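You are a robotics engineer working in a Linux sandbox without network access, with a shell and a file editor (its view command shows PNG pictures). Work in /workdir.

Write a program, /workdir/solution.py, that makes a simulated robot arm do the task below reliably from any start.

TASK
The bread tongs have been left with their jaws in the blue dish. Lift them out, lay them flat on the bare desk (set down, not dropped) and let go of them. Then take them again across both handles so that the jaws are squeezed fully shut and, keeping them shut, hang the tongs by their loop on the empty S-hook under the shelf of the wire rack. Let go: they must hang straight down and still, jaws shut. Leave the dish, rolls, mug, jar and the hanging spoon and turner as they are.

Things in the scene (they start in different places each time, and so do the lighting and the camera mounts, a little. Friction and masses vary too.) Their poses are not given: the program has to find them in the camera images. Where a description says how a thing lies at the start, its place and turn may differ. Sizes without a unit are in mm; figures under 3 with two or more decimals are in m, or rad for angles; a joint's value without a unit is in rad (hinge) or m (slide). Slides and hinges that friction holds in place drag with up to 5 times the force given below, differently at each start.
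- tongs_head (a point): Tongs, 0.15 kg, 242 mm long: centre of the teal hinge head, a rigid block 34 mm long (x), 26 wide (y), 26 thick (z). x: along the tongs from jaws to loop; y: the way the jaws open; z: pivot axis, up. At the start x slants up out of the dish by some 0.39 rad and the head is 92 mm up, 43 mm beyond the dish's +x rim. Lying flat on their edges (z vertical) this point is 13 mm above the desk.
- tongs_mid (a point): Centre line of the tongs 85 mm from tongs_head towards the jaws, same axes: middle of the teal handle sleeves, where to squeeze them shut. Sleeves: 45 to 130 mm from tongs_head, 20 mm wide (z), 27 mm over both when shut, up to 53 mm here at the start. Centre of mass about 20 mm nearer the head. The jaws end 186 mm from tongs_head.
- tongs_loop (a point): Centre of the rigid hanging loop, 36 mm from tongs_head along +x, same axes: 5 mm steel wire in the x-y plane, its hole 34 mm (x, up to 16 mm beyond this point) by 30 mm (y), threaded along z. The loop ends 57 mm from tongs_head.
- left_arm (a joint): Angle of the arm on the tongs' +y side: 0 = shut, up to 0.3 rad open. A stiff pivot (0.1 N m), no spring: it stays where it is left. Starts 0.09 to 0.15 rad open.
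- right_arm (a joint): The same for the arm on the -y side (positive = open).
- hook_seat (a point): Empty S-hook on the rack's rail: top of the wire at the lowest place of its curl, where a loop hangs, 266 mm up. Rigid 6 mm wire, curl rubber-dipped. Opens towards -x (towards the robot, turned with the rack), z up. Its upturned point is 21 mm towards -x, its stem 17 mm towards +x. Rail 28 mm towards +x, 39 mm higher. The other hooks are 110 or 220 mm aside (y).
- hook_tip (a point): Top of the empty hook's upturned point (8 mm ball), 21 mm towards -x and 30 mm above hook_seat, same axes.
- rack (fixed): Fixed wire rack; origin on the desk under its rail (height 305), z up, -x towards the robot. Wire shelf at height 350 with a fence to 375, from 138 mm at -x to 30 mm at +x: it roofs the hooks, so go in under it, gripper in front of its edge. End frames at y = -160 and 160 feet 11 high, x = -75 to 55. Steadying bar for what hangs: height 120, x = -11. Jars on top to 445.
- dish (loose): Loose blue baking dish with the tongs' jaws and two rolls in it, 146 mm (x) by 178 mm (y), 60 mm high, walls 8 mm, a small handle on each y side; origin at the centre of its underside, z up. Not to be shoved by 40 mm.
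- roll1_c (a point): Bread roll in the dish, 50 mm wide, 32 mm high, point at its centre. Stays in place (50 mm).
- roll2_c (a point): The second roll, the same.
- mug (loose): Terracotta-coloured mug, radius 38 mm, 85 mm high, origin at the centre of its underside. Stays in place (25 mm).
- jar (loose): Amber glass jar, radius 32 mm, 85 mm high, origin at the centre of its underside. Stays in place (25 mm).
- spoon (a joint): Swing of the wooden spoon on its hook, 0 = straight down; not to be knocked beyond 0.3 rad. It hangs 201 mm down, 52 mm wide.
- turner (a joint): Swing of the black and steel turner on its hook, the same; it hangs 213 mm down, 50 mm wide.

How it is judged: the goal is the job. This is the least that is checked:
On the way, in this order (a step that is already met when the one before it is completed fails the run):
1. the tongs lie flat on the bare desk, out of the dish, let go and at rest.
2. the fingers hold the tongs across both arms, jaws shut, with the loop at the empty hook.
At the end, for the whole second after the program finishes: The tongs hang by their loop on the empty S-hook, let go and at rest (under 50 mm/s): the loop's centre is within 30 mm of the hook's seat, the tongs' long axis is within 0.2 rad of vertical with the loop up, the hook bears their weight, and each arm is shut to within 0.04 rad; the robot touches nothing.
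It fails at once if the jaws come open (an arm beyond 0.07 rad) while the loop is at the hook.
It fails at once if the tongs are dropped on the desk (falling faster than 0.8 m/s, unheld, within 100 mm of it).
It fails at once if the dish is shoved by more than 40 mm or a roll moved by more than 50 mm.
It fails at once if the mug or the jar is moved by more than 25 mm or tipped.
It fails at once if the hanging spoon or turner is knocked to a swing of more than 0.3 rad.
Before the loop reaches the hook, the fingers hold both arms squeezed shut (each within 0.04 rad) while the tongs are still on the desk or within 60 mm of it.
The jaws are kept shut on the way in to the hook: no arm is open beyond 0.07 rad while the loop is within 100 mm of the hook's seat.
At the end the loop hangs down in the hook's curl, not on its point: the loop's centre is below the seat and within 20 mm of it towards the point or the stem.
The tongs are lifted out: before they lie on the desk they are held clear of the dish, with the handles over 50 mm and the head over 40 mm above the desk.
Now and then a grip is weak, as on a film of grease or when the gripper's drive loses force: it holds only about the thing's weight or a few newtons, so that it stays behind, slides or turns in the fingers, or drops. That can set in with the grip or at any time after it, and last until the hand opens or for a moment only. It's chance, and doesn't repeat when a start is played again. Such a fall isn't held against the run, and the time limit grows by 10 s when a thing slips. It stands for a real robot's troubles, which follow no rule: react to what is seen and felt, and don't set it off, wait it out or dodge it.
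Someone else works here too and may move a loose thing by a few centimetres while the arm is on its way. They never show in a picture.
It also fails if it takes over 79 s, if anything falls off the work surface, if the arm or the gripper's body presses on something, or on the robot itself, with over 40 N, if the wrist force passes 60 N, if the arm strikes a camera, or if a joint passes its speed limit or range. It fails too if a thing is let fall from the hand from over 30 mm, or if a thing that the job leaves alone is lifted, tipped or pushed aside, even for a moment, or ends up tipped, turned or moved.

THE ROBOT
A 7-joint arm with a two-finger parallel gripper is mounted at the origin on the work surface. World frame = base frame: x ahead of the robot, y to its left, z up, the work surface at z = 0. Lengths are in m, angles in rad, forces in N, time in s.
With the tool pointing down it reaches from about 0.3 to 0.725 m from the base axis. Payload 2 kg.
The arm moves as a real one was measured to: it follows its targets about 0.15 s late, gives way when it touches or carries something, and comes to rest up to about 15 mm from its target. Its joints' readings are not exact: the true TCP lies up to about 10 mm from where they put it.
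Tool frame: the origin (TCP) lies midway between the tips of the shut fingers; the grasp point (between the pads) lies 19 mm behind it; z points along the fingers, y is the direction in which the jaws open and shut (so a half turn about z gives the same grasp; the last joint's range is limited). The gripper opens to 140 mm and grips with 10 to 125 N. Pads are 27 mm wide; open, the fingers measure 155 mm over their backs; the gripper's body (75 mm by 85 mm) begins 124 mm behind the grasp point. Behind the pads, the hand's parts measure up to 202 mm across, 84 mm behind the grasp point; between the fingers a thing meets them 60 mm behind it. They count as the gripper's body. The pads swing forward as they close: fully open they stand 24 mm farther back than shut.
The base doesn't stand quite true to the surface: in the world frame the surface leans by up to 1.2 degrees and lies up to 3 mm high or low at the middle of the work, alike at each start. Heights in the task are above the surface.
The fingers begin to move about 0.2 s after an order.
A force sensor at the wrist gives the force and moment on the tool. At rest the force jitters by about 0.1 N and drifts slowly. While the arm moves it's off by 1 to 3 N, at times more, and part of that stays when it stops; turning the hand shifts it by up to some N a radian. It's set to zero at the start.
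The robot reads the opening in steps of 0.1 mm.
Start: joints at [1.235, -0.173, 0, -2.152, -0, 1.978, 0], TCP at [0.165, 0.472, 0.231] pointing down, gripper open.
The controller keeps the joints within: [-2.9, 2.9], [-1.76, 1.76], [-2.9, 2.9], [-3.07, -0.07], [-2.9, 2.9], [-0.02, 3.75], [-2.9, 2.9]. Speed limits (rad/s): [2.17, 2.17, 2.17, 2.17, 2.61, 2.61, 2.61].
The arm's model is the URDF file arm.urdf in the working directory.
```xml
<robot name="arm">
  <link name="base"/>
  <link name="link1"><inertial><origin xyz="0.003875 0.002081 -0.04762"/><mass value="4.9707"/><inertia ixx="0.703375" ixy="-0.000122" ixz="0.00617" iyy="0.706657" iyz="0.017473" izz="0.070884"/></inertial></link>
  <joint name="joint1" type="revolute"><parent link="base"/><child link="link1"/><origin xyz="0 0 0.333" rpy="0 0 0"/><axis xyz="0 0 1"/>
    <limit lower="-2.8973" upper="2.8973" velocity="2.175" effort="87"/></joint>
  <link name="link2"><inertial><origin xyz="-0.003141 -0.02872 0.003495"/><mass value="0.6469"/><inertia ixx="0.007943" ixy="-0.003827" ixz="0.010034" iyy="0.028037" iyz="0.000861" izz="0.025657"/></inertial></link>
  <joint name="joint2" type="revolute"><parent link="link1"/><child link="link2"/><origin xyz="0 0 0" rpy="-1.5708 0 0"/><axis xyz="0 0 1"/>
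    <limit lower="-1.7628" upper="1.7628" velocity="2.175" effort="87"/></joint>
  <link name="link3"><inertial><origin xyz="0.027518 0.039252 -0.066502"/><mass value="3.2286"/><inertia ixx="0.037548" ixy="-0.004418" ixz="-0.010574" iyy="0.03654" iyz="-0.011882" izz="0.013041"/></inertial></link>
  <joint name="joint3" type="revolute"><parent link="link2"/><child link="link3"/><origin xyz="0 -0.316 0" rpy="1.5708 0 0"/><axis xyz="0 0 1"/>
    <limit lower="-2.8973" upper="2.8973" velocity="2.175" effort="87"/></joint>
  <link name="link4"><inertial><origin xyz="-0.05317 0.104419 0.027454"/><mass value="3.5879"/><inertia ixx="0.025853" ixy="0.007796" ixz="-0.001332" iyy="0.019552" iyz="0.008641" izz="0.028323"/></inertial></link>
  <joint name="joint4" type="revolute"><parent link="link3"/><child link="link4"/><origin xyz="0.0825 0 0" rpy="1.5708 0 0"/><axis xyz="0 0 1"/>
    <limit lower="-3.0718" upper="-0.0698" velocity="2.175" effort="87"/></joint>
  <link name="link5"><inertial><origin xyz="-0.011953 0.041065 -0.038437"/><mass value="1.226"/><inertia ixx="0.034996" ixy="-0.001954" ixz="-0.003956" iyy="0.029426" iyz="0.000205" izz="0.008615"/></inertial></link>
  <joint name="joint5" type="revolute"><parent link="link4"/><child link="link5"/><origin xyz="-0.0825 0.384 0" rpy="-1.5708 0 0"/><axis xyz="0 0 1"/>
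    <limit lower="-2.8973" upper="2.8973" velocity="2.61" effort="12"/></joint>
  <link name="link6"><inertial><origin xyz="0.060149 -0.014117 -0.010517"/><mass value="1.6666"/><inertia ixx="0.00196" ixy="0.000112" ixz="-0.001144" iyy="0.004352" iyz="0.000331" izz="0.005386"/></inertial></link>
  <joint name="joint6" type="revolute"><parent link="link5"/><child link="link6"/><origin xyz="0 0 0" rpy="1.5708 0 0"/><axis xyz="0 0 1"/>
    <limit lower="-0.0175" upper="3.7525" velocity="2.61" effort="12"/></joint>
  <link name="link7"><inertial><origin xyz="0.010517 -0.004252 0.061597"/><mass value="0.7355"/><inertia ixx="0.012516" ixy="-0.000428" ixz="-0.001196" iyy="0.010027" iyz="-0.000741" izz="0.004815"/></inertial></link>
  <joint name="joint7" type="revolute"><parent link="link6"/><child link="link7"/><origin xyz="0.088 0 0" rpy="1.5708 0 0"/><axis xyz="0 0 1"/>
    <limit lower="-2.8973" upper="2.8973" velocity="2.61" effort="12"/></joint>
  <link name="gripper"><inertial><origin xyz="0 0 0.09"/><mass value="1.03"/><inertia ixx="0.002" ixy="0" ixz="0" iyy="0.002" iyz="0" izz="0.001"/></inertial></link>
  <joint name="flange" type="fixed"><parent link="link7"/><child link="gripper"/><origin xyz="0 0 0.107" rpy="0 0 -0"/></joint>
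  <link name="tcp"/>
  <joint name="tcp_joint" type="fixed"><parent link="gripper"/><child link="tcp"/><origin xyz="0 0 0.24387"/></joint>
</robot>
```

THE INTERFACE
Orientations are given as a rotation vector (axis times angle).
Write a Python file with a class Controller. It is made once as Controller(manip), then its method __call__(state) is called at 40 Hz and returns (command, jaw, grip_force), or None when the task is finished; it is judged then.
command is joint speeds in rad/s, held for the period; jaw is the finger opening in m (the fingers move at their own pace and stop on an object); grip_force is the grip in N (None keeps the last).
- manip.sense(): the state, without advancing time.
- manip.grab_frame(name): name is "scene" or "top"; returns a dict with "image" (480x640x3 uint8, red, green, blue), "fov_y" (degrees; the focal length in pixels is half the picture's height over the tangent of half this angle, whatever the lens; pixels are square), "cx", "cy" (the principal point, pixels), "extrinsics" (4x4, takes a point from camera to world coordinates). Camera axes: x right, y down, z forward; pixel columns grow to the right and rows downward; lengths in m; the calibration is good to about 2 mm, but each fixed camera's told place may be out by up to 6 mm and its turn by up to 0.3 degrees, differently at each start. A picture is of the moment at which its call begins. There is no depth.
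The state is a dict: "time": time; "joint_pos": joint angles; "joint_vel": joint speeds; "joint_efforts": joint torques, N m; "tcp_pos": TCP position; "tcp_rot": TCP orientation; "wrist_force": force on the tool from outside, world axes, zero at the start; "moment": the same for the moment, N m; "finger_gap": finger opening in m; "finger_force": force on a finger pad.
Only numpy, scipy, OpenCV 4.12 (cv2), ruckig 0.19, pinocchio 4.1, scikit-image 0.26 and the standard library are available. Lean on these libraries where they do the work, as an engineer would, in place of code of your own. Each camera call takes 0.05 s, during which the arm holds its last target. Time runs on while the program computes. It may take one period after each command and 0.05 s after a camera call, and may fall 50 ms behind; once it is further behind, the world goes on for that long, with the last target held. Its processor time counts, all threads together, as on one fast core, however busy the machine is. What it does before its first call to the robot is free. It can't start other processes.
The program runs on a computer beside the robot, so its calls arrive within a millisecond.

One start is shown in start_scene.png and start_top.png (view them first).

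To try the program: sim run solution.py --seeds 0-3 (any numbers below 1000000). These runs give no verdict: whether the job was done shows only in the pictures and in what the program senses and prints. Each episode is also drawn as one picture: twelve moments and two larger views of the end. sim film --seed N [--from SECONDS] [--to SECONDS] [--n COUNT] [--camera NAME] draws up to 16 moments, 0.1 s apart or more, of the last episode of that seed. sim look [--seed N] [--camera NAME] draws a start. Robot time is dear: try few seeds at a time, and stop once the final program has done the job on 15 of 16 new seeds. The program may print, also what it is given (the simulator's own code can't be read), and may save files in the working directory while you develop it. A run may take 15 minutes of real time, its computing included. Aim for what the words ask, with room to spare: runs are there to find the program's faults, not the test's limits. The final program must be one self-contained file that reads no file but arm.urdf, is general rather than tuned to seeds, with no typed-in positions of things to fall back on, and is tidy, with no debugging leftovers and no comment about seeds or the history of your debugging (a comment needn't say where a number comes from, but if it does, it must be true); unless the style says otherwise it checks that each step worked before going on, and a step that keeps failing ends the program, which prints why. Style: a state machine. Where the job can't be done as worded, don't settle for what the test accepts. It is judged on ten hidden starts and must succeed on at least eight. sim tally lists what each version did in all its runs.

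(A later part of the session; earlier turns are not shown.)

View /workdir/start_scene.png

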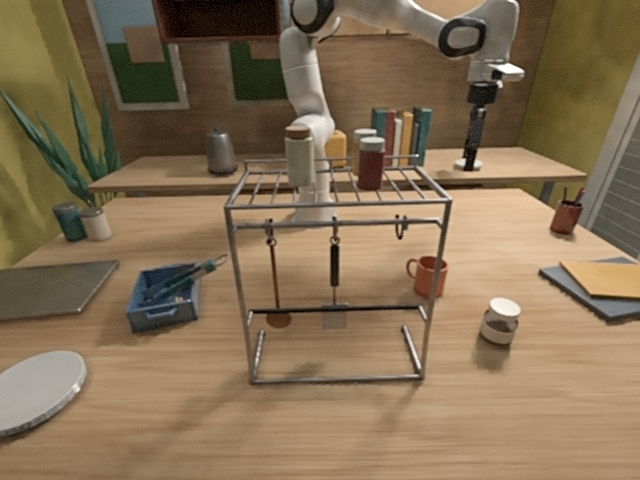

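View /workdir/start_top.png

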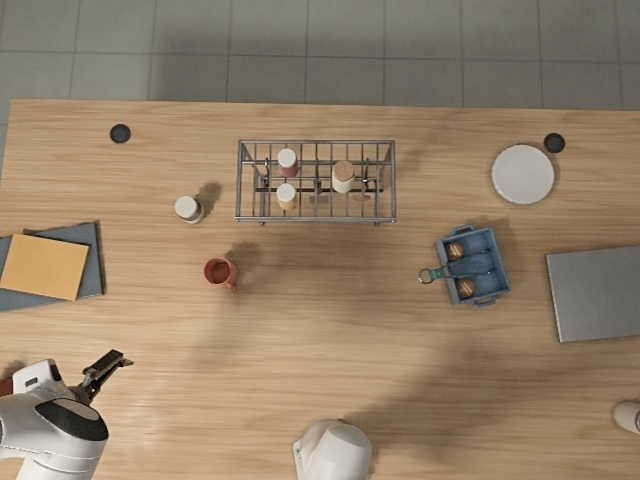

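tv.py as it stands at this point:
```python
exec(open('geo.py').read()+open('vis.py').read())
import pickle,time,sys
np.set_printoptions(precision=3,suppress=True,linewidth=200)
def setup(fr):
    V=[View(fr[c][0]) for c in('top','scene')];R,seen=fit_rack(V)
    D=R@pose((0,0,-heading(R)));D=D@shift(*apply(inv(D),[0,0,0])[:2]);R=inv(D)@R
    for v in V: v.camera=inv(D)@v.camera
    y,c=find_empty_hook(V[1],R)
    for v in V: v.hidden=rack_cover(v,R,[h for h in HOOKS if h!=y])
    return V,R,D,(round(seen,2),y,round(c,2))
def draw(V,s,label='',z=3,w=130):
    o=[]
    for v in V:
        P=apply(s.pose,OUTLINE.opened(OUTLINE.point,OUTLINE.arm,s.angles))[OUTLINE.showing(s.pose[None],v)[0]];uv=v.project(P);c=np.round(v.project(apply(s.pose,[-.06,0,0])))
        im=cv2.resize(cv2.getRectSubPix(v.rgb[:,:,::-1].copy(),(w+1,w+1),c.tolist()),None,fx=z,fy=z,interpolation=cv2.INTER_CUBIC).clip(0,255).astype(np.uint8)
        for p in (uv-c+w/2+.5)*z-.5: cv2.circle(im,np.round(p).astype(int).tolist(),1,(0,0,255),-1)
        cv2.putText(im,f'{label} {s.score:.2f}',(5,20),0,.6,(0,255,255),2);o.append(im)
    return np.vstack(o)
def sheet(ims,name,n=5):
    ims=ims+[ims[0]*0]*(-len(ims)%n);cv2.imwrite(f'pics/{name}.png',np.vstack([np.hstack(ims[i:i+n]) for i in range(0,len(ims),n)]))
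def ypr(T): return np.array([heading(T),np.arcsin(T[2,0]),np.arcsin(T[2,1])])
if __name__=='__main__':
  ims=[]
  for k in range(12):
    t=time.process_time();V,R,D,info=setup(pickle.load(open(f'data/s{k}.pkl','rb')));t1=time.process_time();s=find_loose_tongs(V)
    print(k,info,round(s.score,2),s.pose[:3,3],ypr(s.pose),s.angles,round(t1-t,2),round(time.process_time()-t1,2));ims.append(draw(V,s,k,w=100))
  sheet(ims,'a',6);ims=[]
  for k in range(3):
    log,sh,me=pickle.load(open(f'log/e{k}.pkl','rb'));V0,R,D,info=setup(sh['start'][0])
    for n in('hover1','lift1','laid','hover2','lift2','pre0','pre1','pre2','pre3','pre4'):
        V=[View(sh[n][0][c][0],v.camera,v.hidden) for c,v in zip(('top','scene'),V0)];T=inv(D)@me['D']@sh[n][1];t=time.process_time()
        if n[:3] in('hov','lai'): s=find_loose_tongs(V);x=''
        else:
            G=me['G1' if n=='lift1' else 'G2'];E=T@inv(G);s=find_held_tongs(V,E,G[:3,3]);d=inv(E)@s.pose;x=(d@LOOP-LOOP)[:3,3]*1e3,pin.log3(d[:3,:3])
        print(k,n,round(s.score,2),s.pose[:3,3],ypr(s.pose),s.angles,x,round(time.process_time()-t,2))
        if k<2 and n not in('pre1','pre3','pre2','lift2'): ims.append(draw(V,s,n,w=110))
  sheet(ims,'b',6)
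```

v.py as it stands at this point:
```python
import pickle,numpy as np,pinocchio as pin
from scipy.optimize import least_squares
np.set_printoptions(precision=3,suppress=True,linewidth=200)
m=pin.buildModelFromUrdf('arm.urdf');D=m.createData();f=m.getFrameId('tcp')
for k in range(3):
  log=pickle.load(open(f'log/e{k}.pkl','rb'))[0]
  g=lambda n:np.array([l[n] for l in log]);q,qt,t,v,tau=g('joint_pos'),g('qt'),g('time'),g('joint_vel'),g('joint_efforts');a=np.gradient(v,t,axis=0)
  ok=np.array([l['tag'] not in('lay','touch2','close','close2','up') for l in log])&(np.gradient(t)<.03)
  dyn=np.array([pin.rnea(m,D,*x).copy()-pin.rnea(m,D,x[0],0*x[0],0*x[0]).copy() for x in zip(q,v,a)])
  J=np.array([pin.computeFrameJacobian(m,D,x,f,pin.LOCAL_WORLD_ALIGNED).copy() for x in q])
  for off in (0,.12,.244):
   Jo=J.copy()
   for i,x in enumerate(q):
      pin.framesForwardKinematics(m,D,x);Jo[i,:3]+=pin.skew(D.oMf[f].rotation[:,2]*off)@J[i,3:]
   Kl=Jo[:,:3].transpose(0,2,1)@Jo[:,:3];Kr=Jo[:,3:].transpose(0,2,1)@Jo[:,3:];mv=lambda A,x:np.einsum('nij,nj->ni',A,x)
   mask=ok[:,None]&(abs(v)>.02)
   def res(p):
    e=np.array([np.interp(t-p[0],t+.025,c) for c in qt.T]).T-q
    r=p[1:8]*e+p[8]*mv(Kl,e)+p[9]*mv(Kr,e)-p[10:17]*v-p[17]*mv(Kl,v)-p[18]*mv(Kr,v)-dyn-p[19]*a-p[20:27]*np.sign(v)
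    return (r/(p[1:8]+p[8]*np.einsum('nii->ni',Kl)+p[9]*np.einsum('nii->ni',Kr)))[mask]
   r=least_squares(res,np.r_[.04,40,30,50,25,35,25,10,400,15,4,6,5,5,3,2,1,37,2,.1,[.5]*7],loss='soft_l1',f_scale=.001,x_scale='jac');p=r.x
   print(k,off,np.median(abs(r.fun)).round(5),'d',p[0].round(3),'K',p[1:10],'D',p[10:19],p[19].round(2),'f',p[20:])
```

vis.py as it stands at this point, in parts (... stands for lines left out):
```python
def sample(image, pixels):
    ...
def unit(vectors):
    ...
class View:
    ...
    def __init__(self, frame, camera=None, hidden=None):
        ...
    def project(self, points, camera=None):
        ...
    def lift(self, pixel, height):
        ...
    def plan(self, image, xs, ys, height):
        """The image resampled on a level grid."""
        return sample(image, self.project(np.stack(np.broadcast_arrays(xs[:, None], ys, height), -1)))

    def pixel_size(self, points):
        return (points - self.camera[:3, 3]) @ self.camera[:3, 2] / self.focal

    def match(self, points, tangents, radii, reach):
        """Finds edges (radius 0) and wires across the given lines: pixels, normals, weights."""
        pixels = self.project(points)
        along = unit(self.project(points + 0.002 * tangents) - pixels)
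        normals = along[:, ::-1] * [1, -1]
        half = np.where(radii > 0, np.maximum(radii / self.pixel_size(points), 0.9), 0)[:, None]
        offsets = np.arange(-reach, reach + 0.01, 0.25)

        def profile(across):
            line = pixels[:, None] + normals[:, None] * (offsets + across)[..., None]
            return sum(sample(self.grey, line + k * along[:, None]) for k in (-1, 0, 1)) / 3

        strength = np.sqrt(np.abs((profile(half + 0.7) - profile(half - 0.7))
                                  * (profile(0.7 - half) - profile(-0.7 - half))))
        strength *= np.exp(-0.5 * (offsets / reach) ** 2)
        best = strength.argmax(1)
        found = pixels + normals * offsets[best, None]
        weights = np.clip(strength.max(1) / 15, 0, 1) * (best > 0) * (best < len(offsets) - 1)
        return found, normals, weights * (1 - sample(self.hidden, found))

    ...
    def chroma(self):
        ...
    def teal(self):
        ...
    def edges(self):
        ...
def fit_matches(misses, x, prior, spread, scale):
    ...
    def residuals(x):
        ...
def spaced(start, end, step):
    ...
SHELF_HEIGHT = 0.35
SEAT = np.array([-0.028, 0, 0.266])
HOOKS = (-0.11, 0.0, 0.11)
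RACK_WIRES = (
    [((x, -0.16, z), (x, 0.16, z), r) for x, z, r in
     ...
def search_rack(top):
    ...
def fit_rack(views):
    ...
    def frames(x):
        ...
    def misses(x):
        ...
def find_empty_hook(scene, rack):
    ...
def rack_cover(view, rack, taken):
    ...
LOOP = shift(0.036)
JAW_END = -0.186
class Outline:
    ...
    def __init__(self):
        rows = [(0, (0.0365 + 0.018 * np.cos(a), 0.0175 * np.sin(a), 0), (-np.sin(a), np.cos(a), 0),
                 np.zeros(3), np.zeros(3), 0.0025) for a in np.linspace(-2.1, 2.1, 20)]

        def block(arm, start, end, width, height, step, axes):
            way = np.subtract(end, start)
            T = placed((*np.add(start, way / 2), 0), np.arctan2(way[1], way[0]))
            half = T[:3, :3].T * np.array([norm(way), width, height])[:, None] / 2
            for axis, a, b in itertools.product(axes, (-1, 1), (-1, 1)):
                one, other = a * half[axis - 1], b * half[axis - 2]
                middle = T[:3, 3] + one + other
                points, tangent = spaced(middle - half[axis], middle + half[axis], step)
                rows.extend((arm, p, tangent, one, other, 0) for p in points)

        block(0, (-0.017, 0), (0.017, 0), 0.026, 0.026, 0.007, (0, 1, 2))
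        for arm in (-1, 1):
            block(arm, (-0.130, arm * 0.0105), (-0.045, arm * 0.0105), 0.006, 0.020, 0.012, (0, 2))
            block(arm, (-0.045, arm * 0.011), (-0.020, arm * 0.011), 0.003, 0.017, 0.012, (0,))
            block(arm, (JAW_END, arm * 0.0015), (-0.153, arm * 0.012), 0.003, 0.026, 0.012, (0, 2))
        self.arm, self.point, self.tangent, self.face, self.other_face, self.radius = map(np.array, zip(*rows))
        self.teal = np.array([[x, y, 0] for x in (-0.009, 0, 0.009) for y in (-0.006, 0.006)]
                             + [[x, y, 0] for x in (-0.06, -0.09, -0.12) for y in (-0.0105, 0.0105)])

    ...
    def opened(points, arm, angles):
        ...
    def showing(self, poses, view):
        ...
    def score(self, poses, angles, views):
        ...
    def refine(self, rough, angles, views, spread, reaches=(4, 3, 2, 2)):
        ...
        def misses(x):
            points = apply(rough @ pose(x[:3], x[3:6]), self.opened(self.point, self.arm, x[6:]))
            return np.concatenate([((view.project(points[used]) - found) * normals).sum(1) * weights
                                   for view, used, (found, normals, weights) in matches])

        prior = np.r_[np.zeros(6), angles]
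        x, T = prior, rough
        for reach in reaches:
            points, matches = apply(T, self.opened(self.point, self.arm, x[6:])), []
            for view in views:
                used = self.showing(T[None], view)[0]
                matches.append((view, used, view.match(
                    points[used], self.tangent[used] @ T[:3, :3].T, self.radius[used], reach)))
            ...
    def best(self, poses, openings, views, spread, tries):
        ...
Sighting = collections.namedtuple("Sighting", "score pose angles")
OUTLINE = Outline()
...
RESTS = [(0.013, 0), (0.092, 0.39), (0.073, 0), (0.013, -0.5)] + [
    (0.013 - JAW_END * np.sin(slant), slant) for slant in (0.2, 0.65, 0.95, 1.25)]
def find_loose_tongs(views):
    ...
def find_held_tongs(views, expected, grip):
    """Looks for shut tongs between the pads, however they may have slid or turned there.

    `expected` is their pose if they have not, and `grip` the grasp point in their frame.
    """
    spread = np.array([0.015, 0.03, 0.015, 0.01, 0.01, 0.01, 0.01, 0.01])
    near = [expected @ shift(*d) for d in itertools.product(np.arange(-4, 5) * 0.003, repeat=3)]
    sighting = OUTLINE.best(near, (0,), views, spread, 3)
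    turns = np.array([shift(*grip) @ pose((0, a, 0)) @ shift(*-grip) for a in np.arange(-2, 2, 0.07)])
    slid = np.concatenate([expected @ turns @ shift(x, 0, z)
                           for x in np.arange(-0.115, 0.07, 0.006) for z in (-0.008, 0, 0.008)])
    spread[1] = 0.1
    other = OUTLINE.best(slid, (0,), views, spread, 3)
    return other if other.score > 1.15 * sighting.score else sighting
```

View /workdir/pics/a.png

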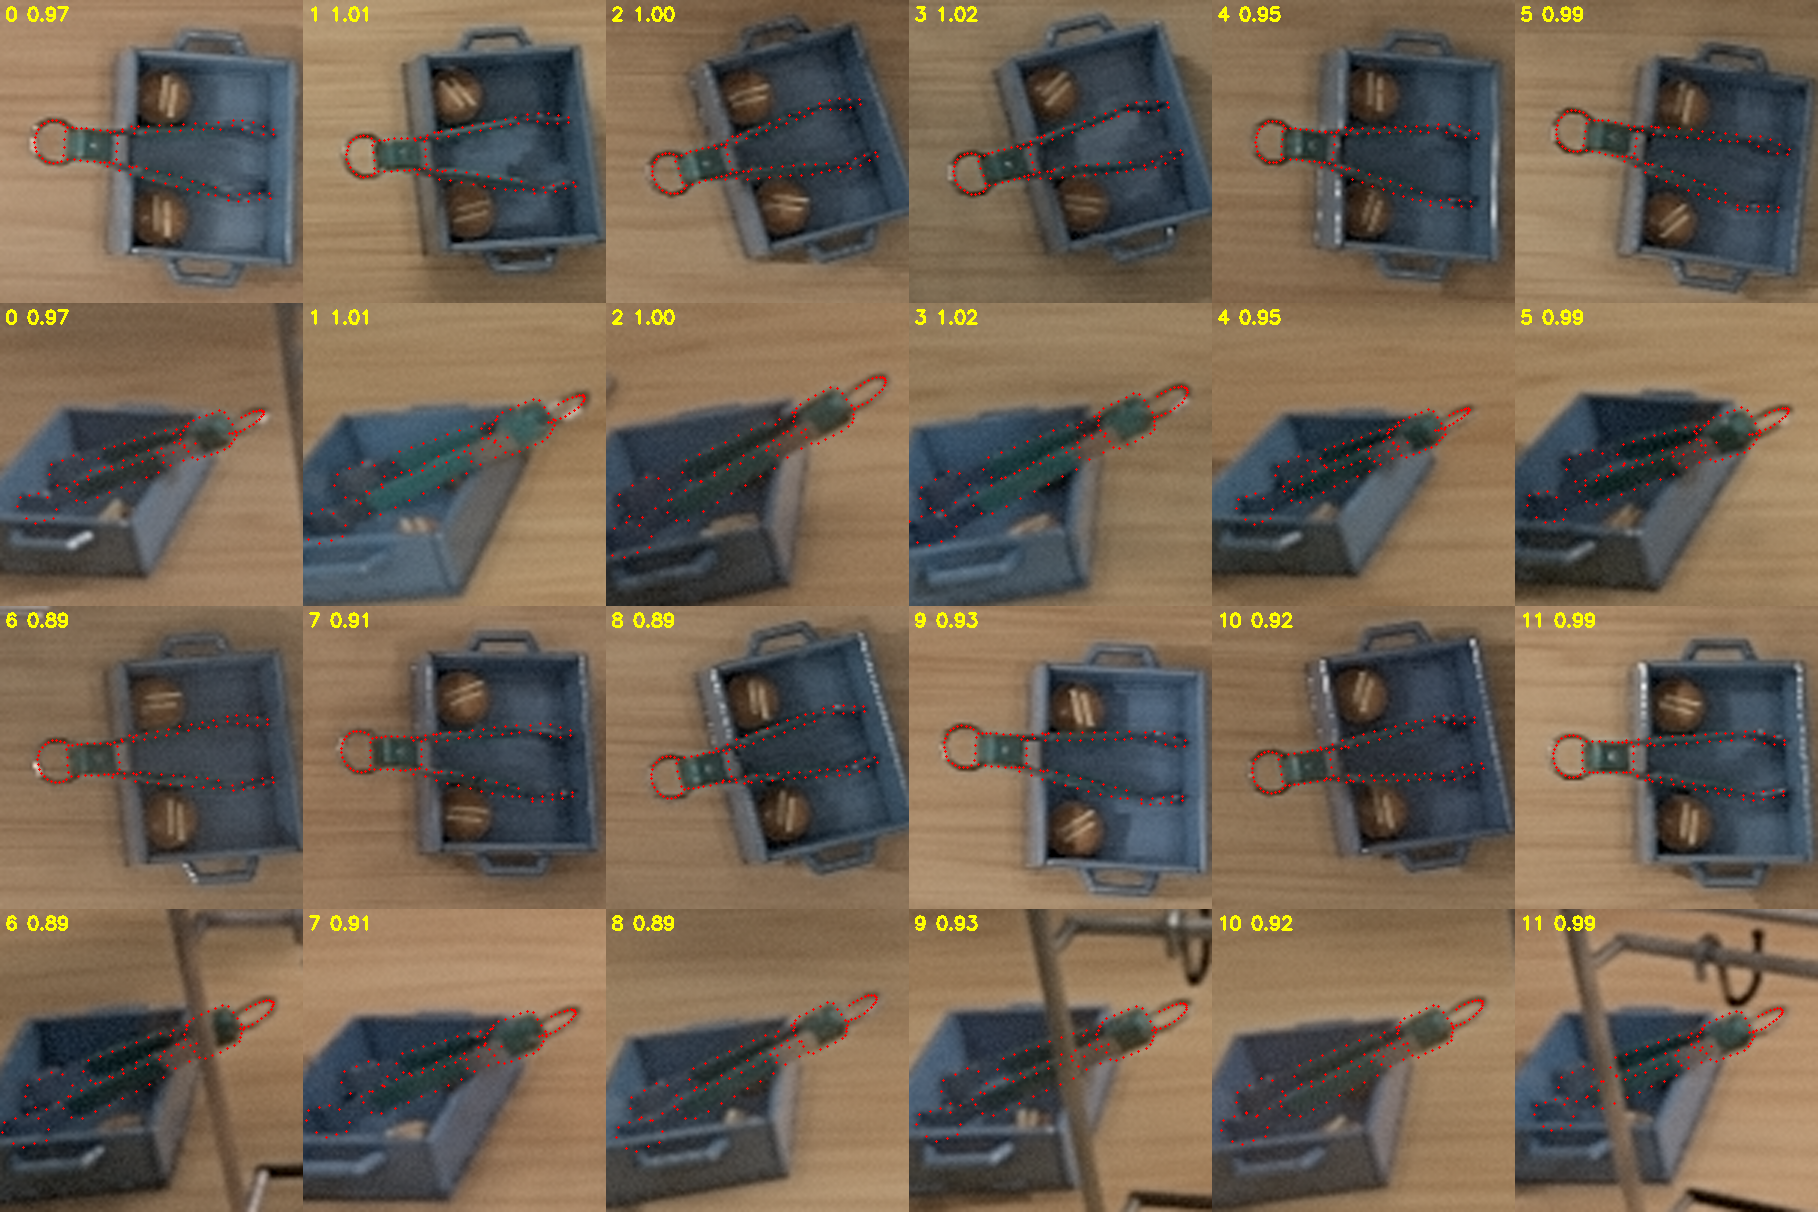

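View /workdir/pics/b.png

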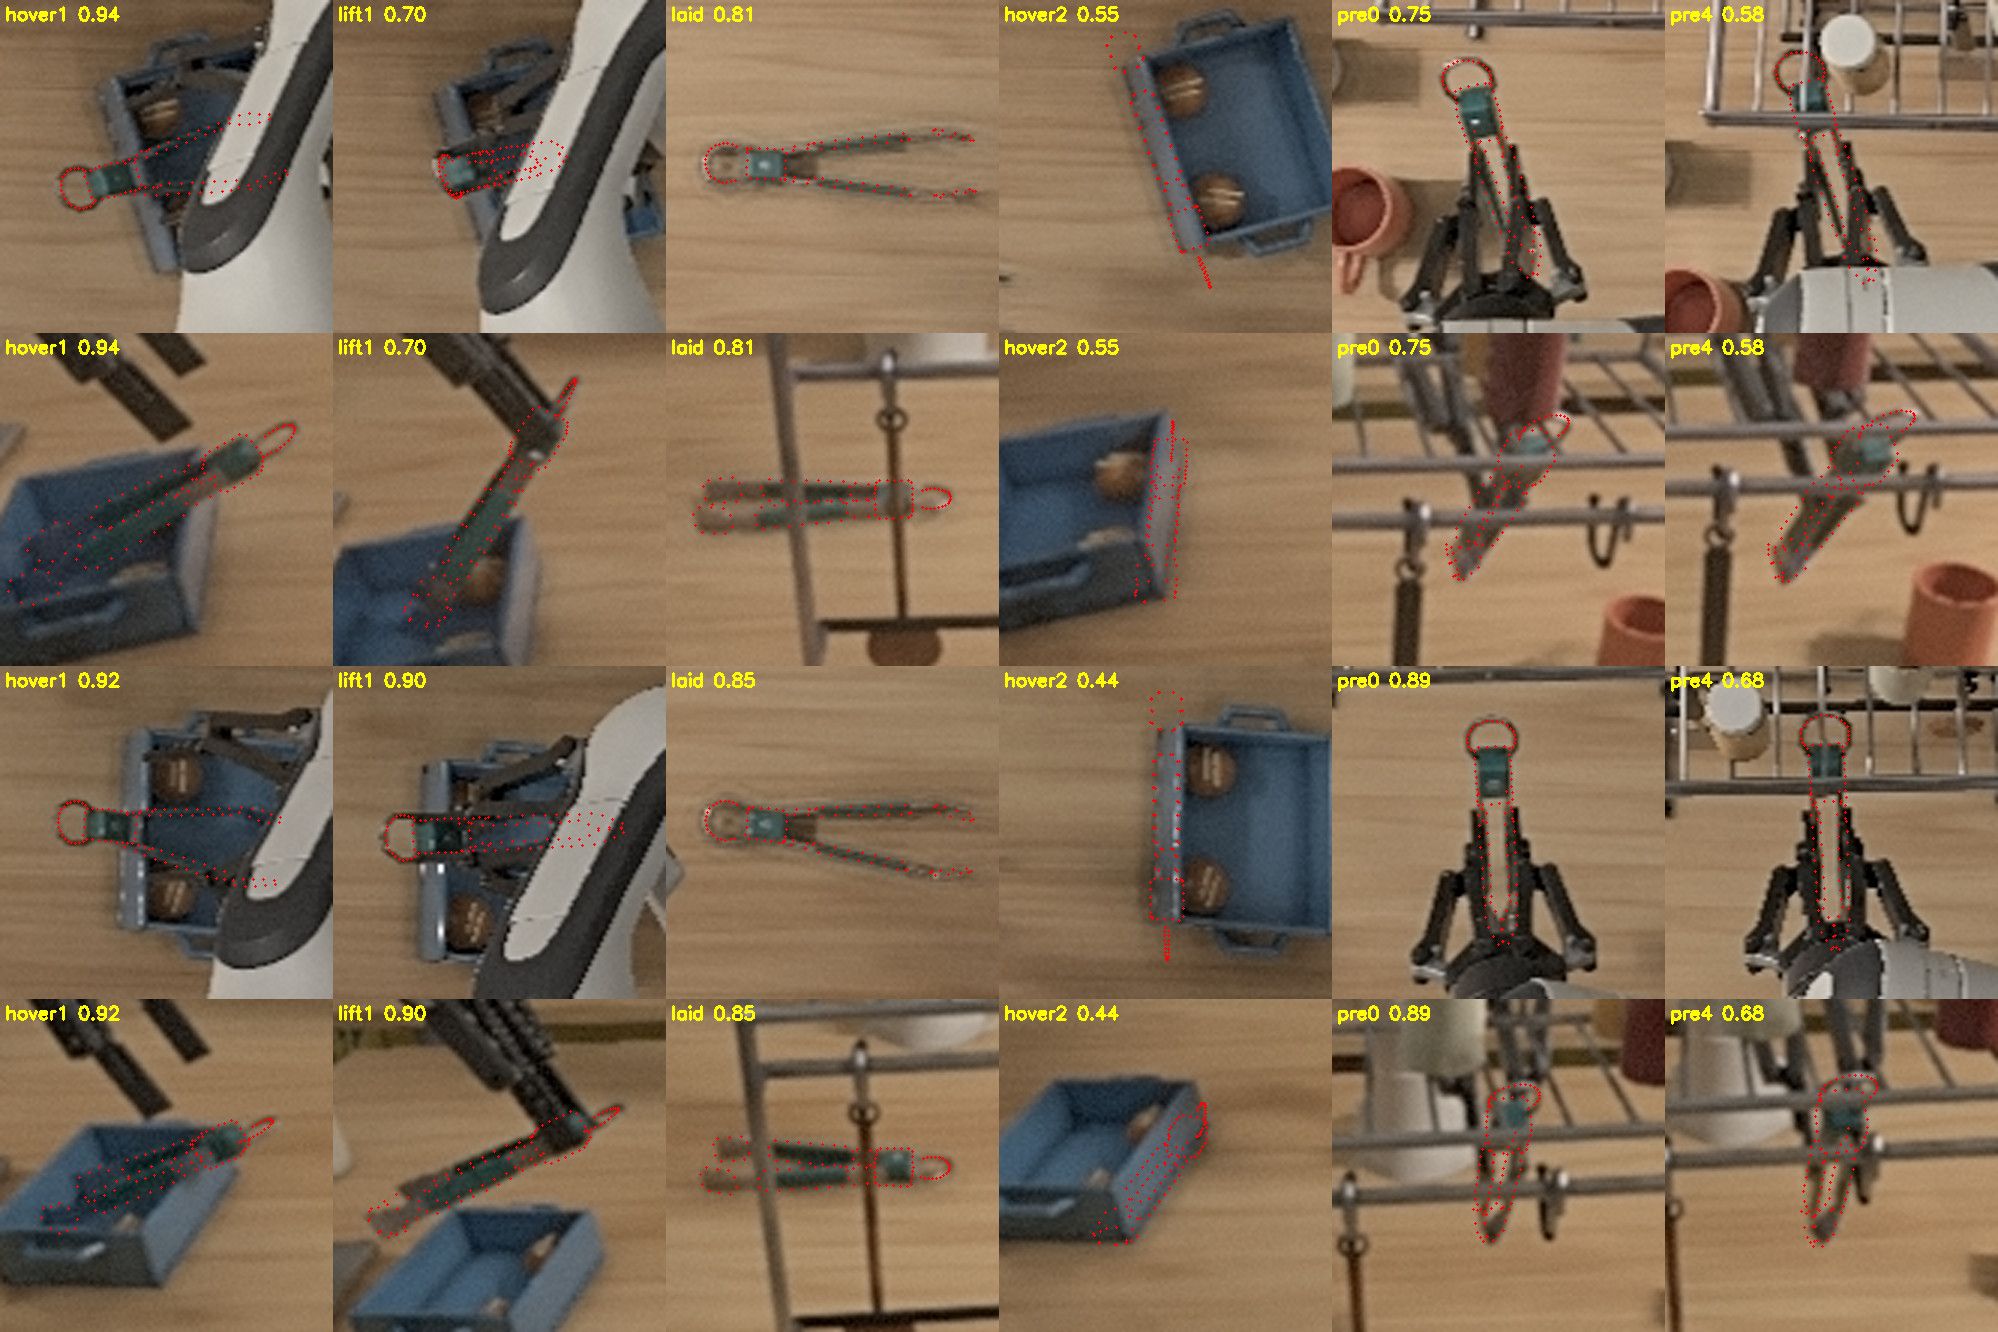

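```bash
cd /workdir; cat > v.py <<'E'
exec(open('tv.py').read().split("if __name__")[0])
ims=[]
for k,n in((1,'lift1'),(1,'pre2'),(2,'pre2'),(2,'pre3'),(2,'pre4'),(1,'pre1')):
    log,sh,me=pickle.load(open(f'log/e{k}.pkl','rb'));V0,R,D,info=setup(sh['start'][0])
    V=[View(sh[n][0][c][0],v.camera,v.hidden) for c,v in zip(('top','scene'),V0)];T=inv(D)@me['D']@sh[n][1]
    G=me['G1' if n=='lift1' else 'G2'];E=T@inv(G);s=find_held_tongs(V,E,G[:3,3])
    a=draw(V[1:],s,n,7,90);OUTLINE.showing,f=(lambda p,v:np.zeros((1,len(OUTLINE.arm)),bool)),OUTLINE.showing;b=draw(V[1:],s,n,7,90);OUTLINE.showing=f
    ims+=[b,a]
sheet(ims,'a',4)
E
python v.py
```

View /workdir/pics/a.png

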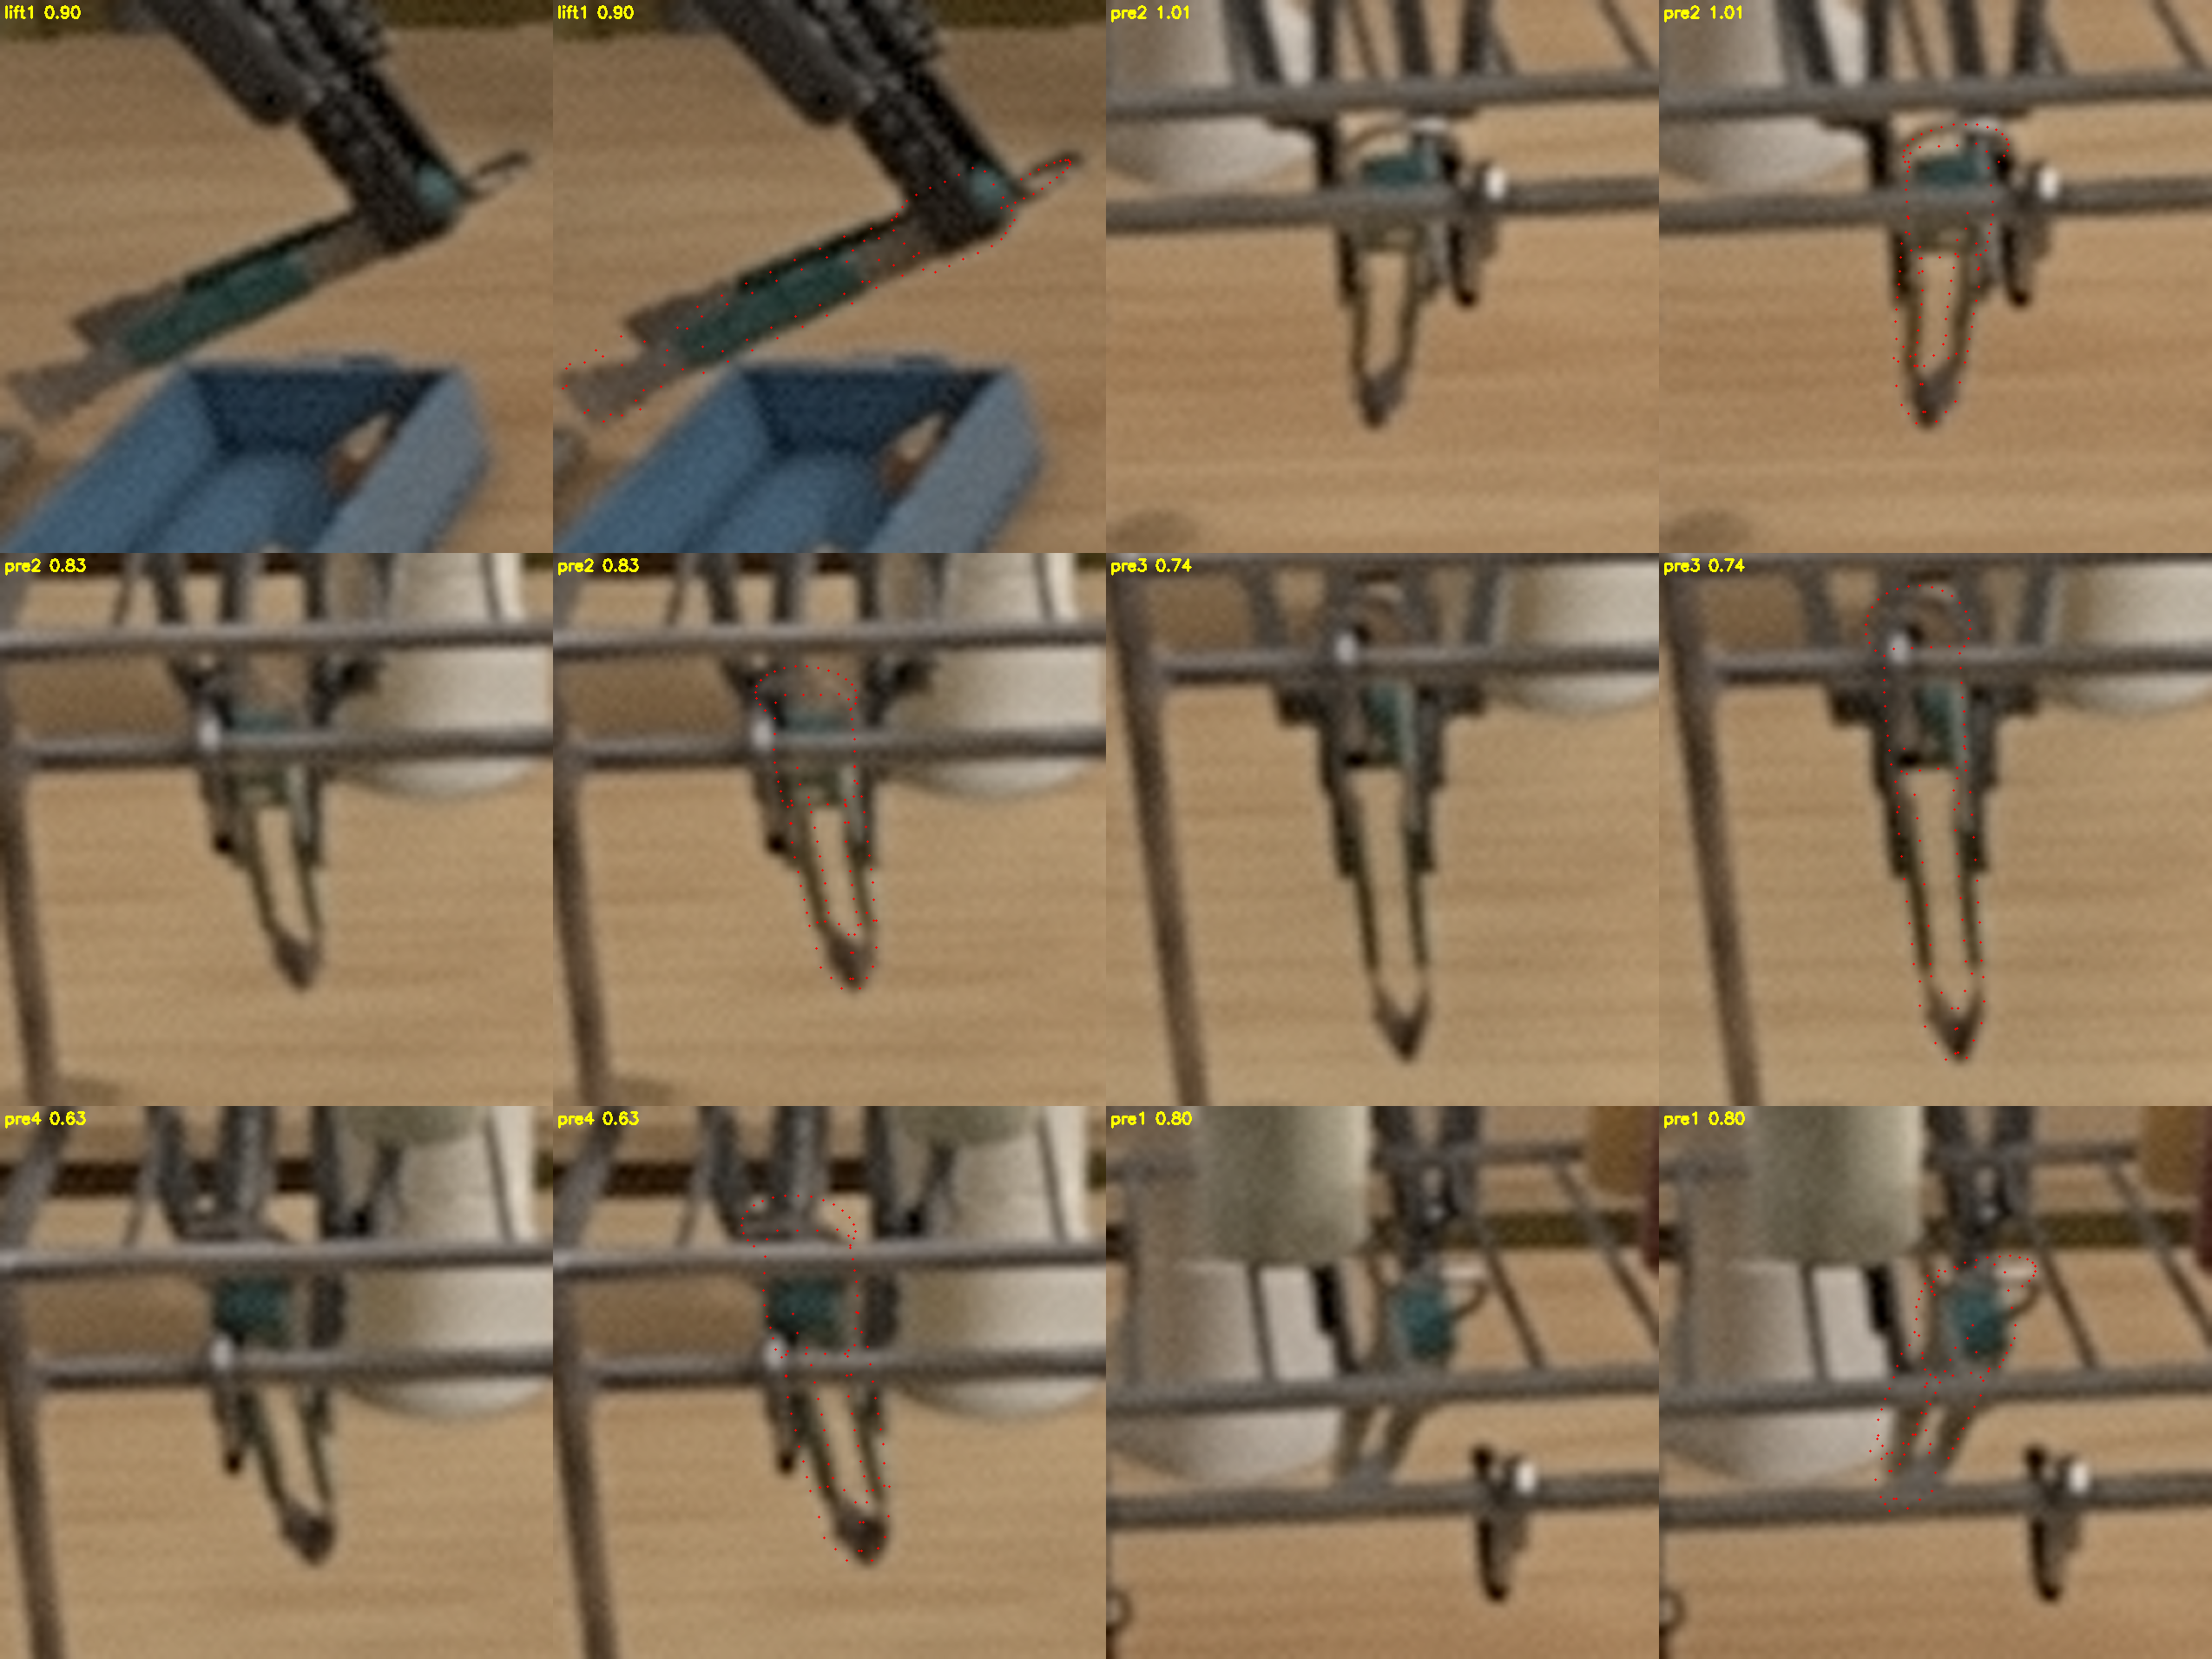

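```bash
cd /workdir; cat > v.py <<'E'
src=open('tv.py').read().split("if __name__")[0]
exec(src)
sets=[]
for k in range(12):
    V,R,D,info=setup(pickle.load(open(f'data/s{k}.pkl','rb')));sets.append((V,find_loose_tongs(V)))
for k in range(3):
    log,sh,me=pickle.load(open(f'log/e{k}.pkl','rb'));V0,R,D,info=setup(sh['start'][0])
    for n in('laid','pre0','pre1','pre2','pre3'):
        V=[View(sh[n][0][c][0],v.camera,v.hidden) for c,v in zip(('top','scene'),V0)];T=inv(D)@me['D']@sh[n][1];G=me['G2']
        sets.append((V,find_loose_tongs(V) if n=='laid' else find_held_tongs(V,T@inv(G),G[:3,3])))
O=OUTLINE;x=O.point[:,0];part=np.where(O.radius>0,0,np.where(O.arm==0,1,np.where(x<-.14,4,np.where(x<-.0449,2,3))))
def basis(P):
    s=np.sign;x,y,z=P.T;Z=0*x;a=O.arm;B={}
    inner=s(O.face[:,1]+O.other_face[:,1])*a<0
    def add(n,m,dx=Z,dy=Z,dz=Z): B[n]=np.c_[dx,dy,dz]*m[:,None]
    add('loopx',part==0,Z+1);add('loopa',part==0,(x-.0365)/.018);add('loopb',part==0,Z,y/.0175)
    add('head+x',(part==1)&(x>.016),Z+1);add('head-x',(part==1)&(x<-.016),Z-1);add('heady',part==1,Z,y/.013);add('headz',part==1,Z,Z,z/.013)
    for n,p in(('sl',2),('st',3),('jaw',4)):
        add(n+'_out',(part==p)&~inner,Z,a);add(n+'_in',(part==p)&inner,Z,a);add(n+'_z',part==p,Z,Z,z/abs(z[part==p]).max())
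    add('jawtip',(part==4),-(x+.153)/-.033);add('jawtipz',part==4,Z,Z,z/.013*(x+.153)/-.033);add('jawtipy',part==4,Z,a*(x+.153)/-.033)
    return B
P0=O.point.copy();B=basis(P0);names=list(B);B=np.array(list(B.values()));d=np.zeros(len(B))
for it in range(4):
    O.point=P0+np.tensordot(d,B,1);M=[]
    sets=[(V,O.refine(s.pose,s.angles,V,np.array([.03]*3+[.01]*3+[.01,.01]),(2,2))) for V,s in sets]
    H=np.eye(len(d))/.002**2;g=-d/.002**2
    for V,s in sets:
        def proj(v,dd,x): return v.project(apply(s.pose@pose(x[:3],x[3:6]),O.opened(P0+np.tensordot(dd,B,1),O.arm,s.angles+x[6:])))
        Js=[];rs=[]
        for v in V:
            u=O.showing(s.pose[None],v)[0];f,n,w=v.match(apply(s.pose,O.opened(O.point,O.arm,s.angles))[u],O.tangent[u]@s.pose[:3,:3].T,O.radius[u],2.5)
            F=lambda p:((proj(v,d+p[8:],p[:8])[u]-f)*n).sum(1);r=F(np.zeros(8+len(d)));w=w/np.sqrt(1+(r/.7)**2)
            Js.append(np.array([(F(e*1e-5)-r)/1e-5 for e in np.eye(8+len(d))]).T*w[:,None]);rs.append(r*w)
        J=np.vstack(Js);r=np.concatenate(rs);A=J.T@J+np.diag(np.r_[[1e3]*6,[1e6 if abs(s.angles).max()<.05 else 1]*2,0*d]);b=-J.T@r;S=A[8:,:8]@inv(A[:8,:8]);H+=A[8:,8:]-S@A[:8,8:];g+=b[8:]-S@b[:8]
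    d+=np.linalg.solve(H,g);print(dict(zip(names,(d*1e3).round(1).tolist())),np.mean([s.score for V,s in sets]))
print(np.array([np.r_[s.pose[2,3],ypr(s.pose)[1:],s.angles] for V,s in sets[:12]]).mean(0))
E
OMP_NUM_THREADS=1 python v.py
```

```text
{'loopx': -1.1, 'loopa': 1.2, 'loopb': 0.1, 'head+x': -0.3, 'head-x': -0.6, 'heady': -0.2, 'headz': -0.9, 'sl_out': -0.0, 'sl_in': 0.3, 'sl_z': -0.6, 'st_out': -0.3, 'st_in': -0.1, 'st_z': 0.1, 'jaw_out': -0.5, 'jaw_in': 0.3, 'jaw_z': -0.3, 'jawtip': -0.3, 'jawtipz': 0.2, 'jawtipy': -0.1} 0.8812654266983697
{'loopx': -1.9, 'loopa': 1.8, 'loopb': 0.2, 'head+x': -0.6, 'head-x': -1.4, 'heady': -0.3, 'headz': -1.4, 'sl_out': -0.0, 'sl_in': 0.4, 'sl_z': -1.0, 'st_out': -0.4, 'st_in': -0.2, 'st_z': 0.1, 'jaw_out': -0.7, 'jaw_in': 0.5, 'jaw_z': -0.5, 'jawtip': -0.3, 'jawtipz': 0.3, 'jawtipy': -0.2} 0.905679302142701
{'loopx': -2.3, 'loopa': 2.1, 'loopb': 0.2, 'head+x': -0.9, 'head-x': -1.9, 'heady': -0.4, 'headz': -1.7, 'sl_out': -0.0, 'sl_in': 0.5, 'sl_z': -1.4, 'st_out': -0.5, 'st_in': -0.3, 'st_z': 0.1, 'jaw_out': -0.9, 'jaw_in': 0.7, 'jaw_z': -0.6, 'jawtip': -0.3, 'jawtipz': 0.3, 'jawtipy': -0.2} 0.9223982358688445
{'loopx': -2.7, 'loopa': 2.2, 'loopb': 0.2, 'head+x': -1.1, 'head-x': -1.8, 'heady': -0.5, 'headz': -1.8, 'sl_out': -0.0, 'sl_in': 0.6, 'sl_z': -1.8, 'st_out': -0.7, 'st_in': -0.4, 'st_z': 0.1, 'jaw_out': -1.0, 'jaw_in': 1.0, 'jaw_z': -0.6, 'jawtip': -0.2, 'jawtipz': 0.3, 'jawtipy': -0.2} 0.9306266342604889
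[ 0.089  0.397 -0.052  0.145  0.107]
```

```bash
cd /workdir; python - <<'E'
s=open('vis.py').read()
s=s.replace("(0.0365 + 0.018 * np.cos(a), 0.0177 * np.sin(a), 0)","X").replace("0.0365 + 0.018 * np.cos(a), 0.0175","0.034 + 0.0203 * np.cos(a), 0.0177")
s=s.replace("block(0, (-0.017, 0), (0.017, 0), 0.026, 0.026,","block(0, (-0.0155, 0), (0.016, 0), 0.025, 0.023,")
s=s.replace("(-0.130, arm * 0.0105), (-0.045, arm * 0.0105), 0.006, 0.020","(-0.130, arm * 0.0108), (-0.045, arm * 0.0108), 0.0054, 0.017")
s=s.replace("(-0.045, arm * 0.011), (-0.020, arm * 0.011)","(-0.045, arm * 0.0105), (-0.020, arm * 0.0105)")
s=s.replace("(-0.153, arm * 0.012), 0.003, 0.026, 0.012","(-0.153, arm * 0.012), 0.002, 0.025, 0.007")
s=s.replace("def match(self, points, tangents, radii, reach):","def match(self, points, tangents, radii, reach, outward=None):")
s=s.replace('''"""Finds edges (radius 0) and wires across the given lines: pixels, normals, weights."""''','''"""Finds edges (radius 0) and wires across the given lines: pixels, normals, weights.

        An edge that is brighter on its `outward` side is preferred.
        """''')
s=s.replace('''        strength = np.sqrt(np.abs((profile(half + 0.7) - profile(half - 0.7))
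                                  * (profile(0.7 - half) - profile(-0.7 - half))))
''','''        rise = profile(half + 0.7) - profile(half - 0.7)
        strength = np.sqrt(np.abs(rise * (profile(0.7 - half) - profile(-0.7 - half))))
        if outward is not None:
            side = ((self.project(points + outward) - pixels) * normals).sum(1, keepdims=True)
            strength *= np.where(rise * side < 0, 0.3, 1)
''')
s=s.replace('''                matches.append((view, used, view.match(
                    points[used], self.tangent[used] @ T[:3, :3].T, self.radius[used], reach)))''','''                tangents, outward = (v[used] @ T[:3, :3].T for v in (self.tangent, self.face + self.other_face))
                matches.append((view, used, view.match(points[used], tangents, self.radius[used], reach, outward)))''')
s=s.replace("spread = np.array([0.015, 0.03, 0.015, 0.01, 0.01, 0.01, 0.01, 0.01])","spread = np.array([0.005, 0.003, 0.005, 0.01, 0.01, 0.01, 0.003, 0.003])")
s=s.replace("np.arange(-4, 5) * 0.003","np.arange(-5, 6) * 0.003")
open('vis.py','w').write(s)
E
OMP_NUM_THREADS=1 python tv.py | tail -30 | grep -E 'pre|laid'
```

```text
0 laid 0.8 [ 0.345 -0.028  0.013] [1.542 0.002 0.068] [0.064 0.156]  0.67
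0 pre0 0.82 [0.47  0.207 0.26 ] [ 0.205  0.952 -0.008] [-0.001 -0.002] (array([-10.462,   1.966,   3.333]), array([-0.   ,  0.   , -0.005])) 0.62
0 pre1 0.79 [0.466 0.206 0.27 ] [0.308 0.774 0.017] [-0.001 -0.004] (array([-10.384,   3.632,   2.225]), array([ 0.001,  0.001, -0.008])) 0.55
0 pre2 0.83 [0.5   0.203 0.224] [ 0.209  0.974 -0.002] [-0.001 -0.002] (array([-11.249,   1.746,   3.775]), array([-0.   ,  0.   , -0.006])) 0.57
0 pre3 0.77 [0.525 0.206 0.22 ] [0.134 1.308 0.02 ] [ 0.    -0.002] (array([-11.255,  -1.32 ,   5.428]), array([-0.001, -0.   , -0.006])) 0.68
0 pre4 0.61 [0.549 0.207 0.272] [0.253 0.95  0.003] [-0.    -0.002] (array([-11.483,   2.648,   3.456]), array([-0.   ,  0.   , -0.007])) 0.65
1 laid 0.84 [ 0.344 -0.028  0.012] [ 1.468 -0.002  0.108] [0.083 0.142]  0.54
1 pre0 0.83 [0.489 0.078 0.257] [0.104 0.948 0.002] [ 0.001 -0.003] (array([-11.713,   3.509,   1.558]), array([ 0.   , -0.   , -0.013])) 0.71
1 pre1 0.76 [0.488 0.075 0.27 ] [0.172 0.774 0.01 ] [ 0.    -0.002] (array([-9.47 ,  2.87 ,  1.631]), array([-0.   , -0.001, -0.009])) 0.73
1 pre2 0.95 [0.521 0.079 0.222] [0.038 0.975 0.014] [ 0.001 -0.003] (array([-12.604,   2.644,   1.588]), array([ 0.   , -0.   , -0.015])) 0.68
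1 pre3 0.85 [0.546 0.085 0.219] [-0.021  1.309  0.013] [-0.001 -0.004] (array([-13.041,   1.82 ,   3.209]), array([-0.001,  0.   , -0.011])) 0.69
1 pre4 0.62 [0.573 0.082 0.273] [0.103 0.952 0.009] [ 0.001 -0.003] (array([-10.514,   4.504,   1.148]), array([-0.   , -0.001, -0.012])) 0.69
2 laid 0.98 [ 0.345 -0.028  0.013] [1.574 0.    0.062] [0.123 0.083]  0.64
2 pre0 0.84 [ 0.448 -0.065  0.261] [-0.043  0.951  0.006] [-0.    -0.003] (array([-8.985,  2.989,  2.628]), array([ 0.   ,  0.   , -0.009])) 0.66
2 pre1 0.75 [ 0.447 -0.06   0.272] [-0.115  0.78   0.012] [-0.    -0.003] (array([-9.291,  3.133,  1.928]), array([-0.  ,  0.  , -0.01])) 0.65
2 pre2 0.85 [ 0.479 -0.065  0.226] [-0.007  0.975  0.007] [-0.001 -0.004] (array([-8.374,  2.247,  3.41 ]), array([-0.   , -0.   , -0.009])) 0.73
2 pre3 0.8 [ 0.505 -0.072  0.225] [0.068 1.306 0.003] [-0.    -0.004] (array([-5.238,  0.143,  3.347]), array([-0.   , -0.001, -0.009])) 0.74
2 pre4 0.74 [ 0.53  -0.063  0.276] [-0.031  0.951  0.01 ] [-0.002 -0.004] (array([-7.891,  3.152,  2.83 ]), array([ 0.001, -0.001, -0.007])) 0.7
```

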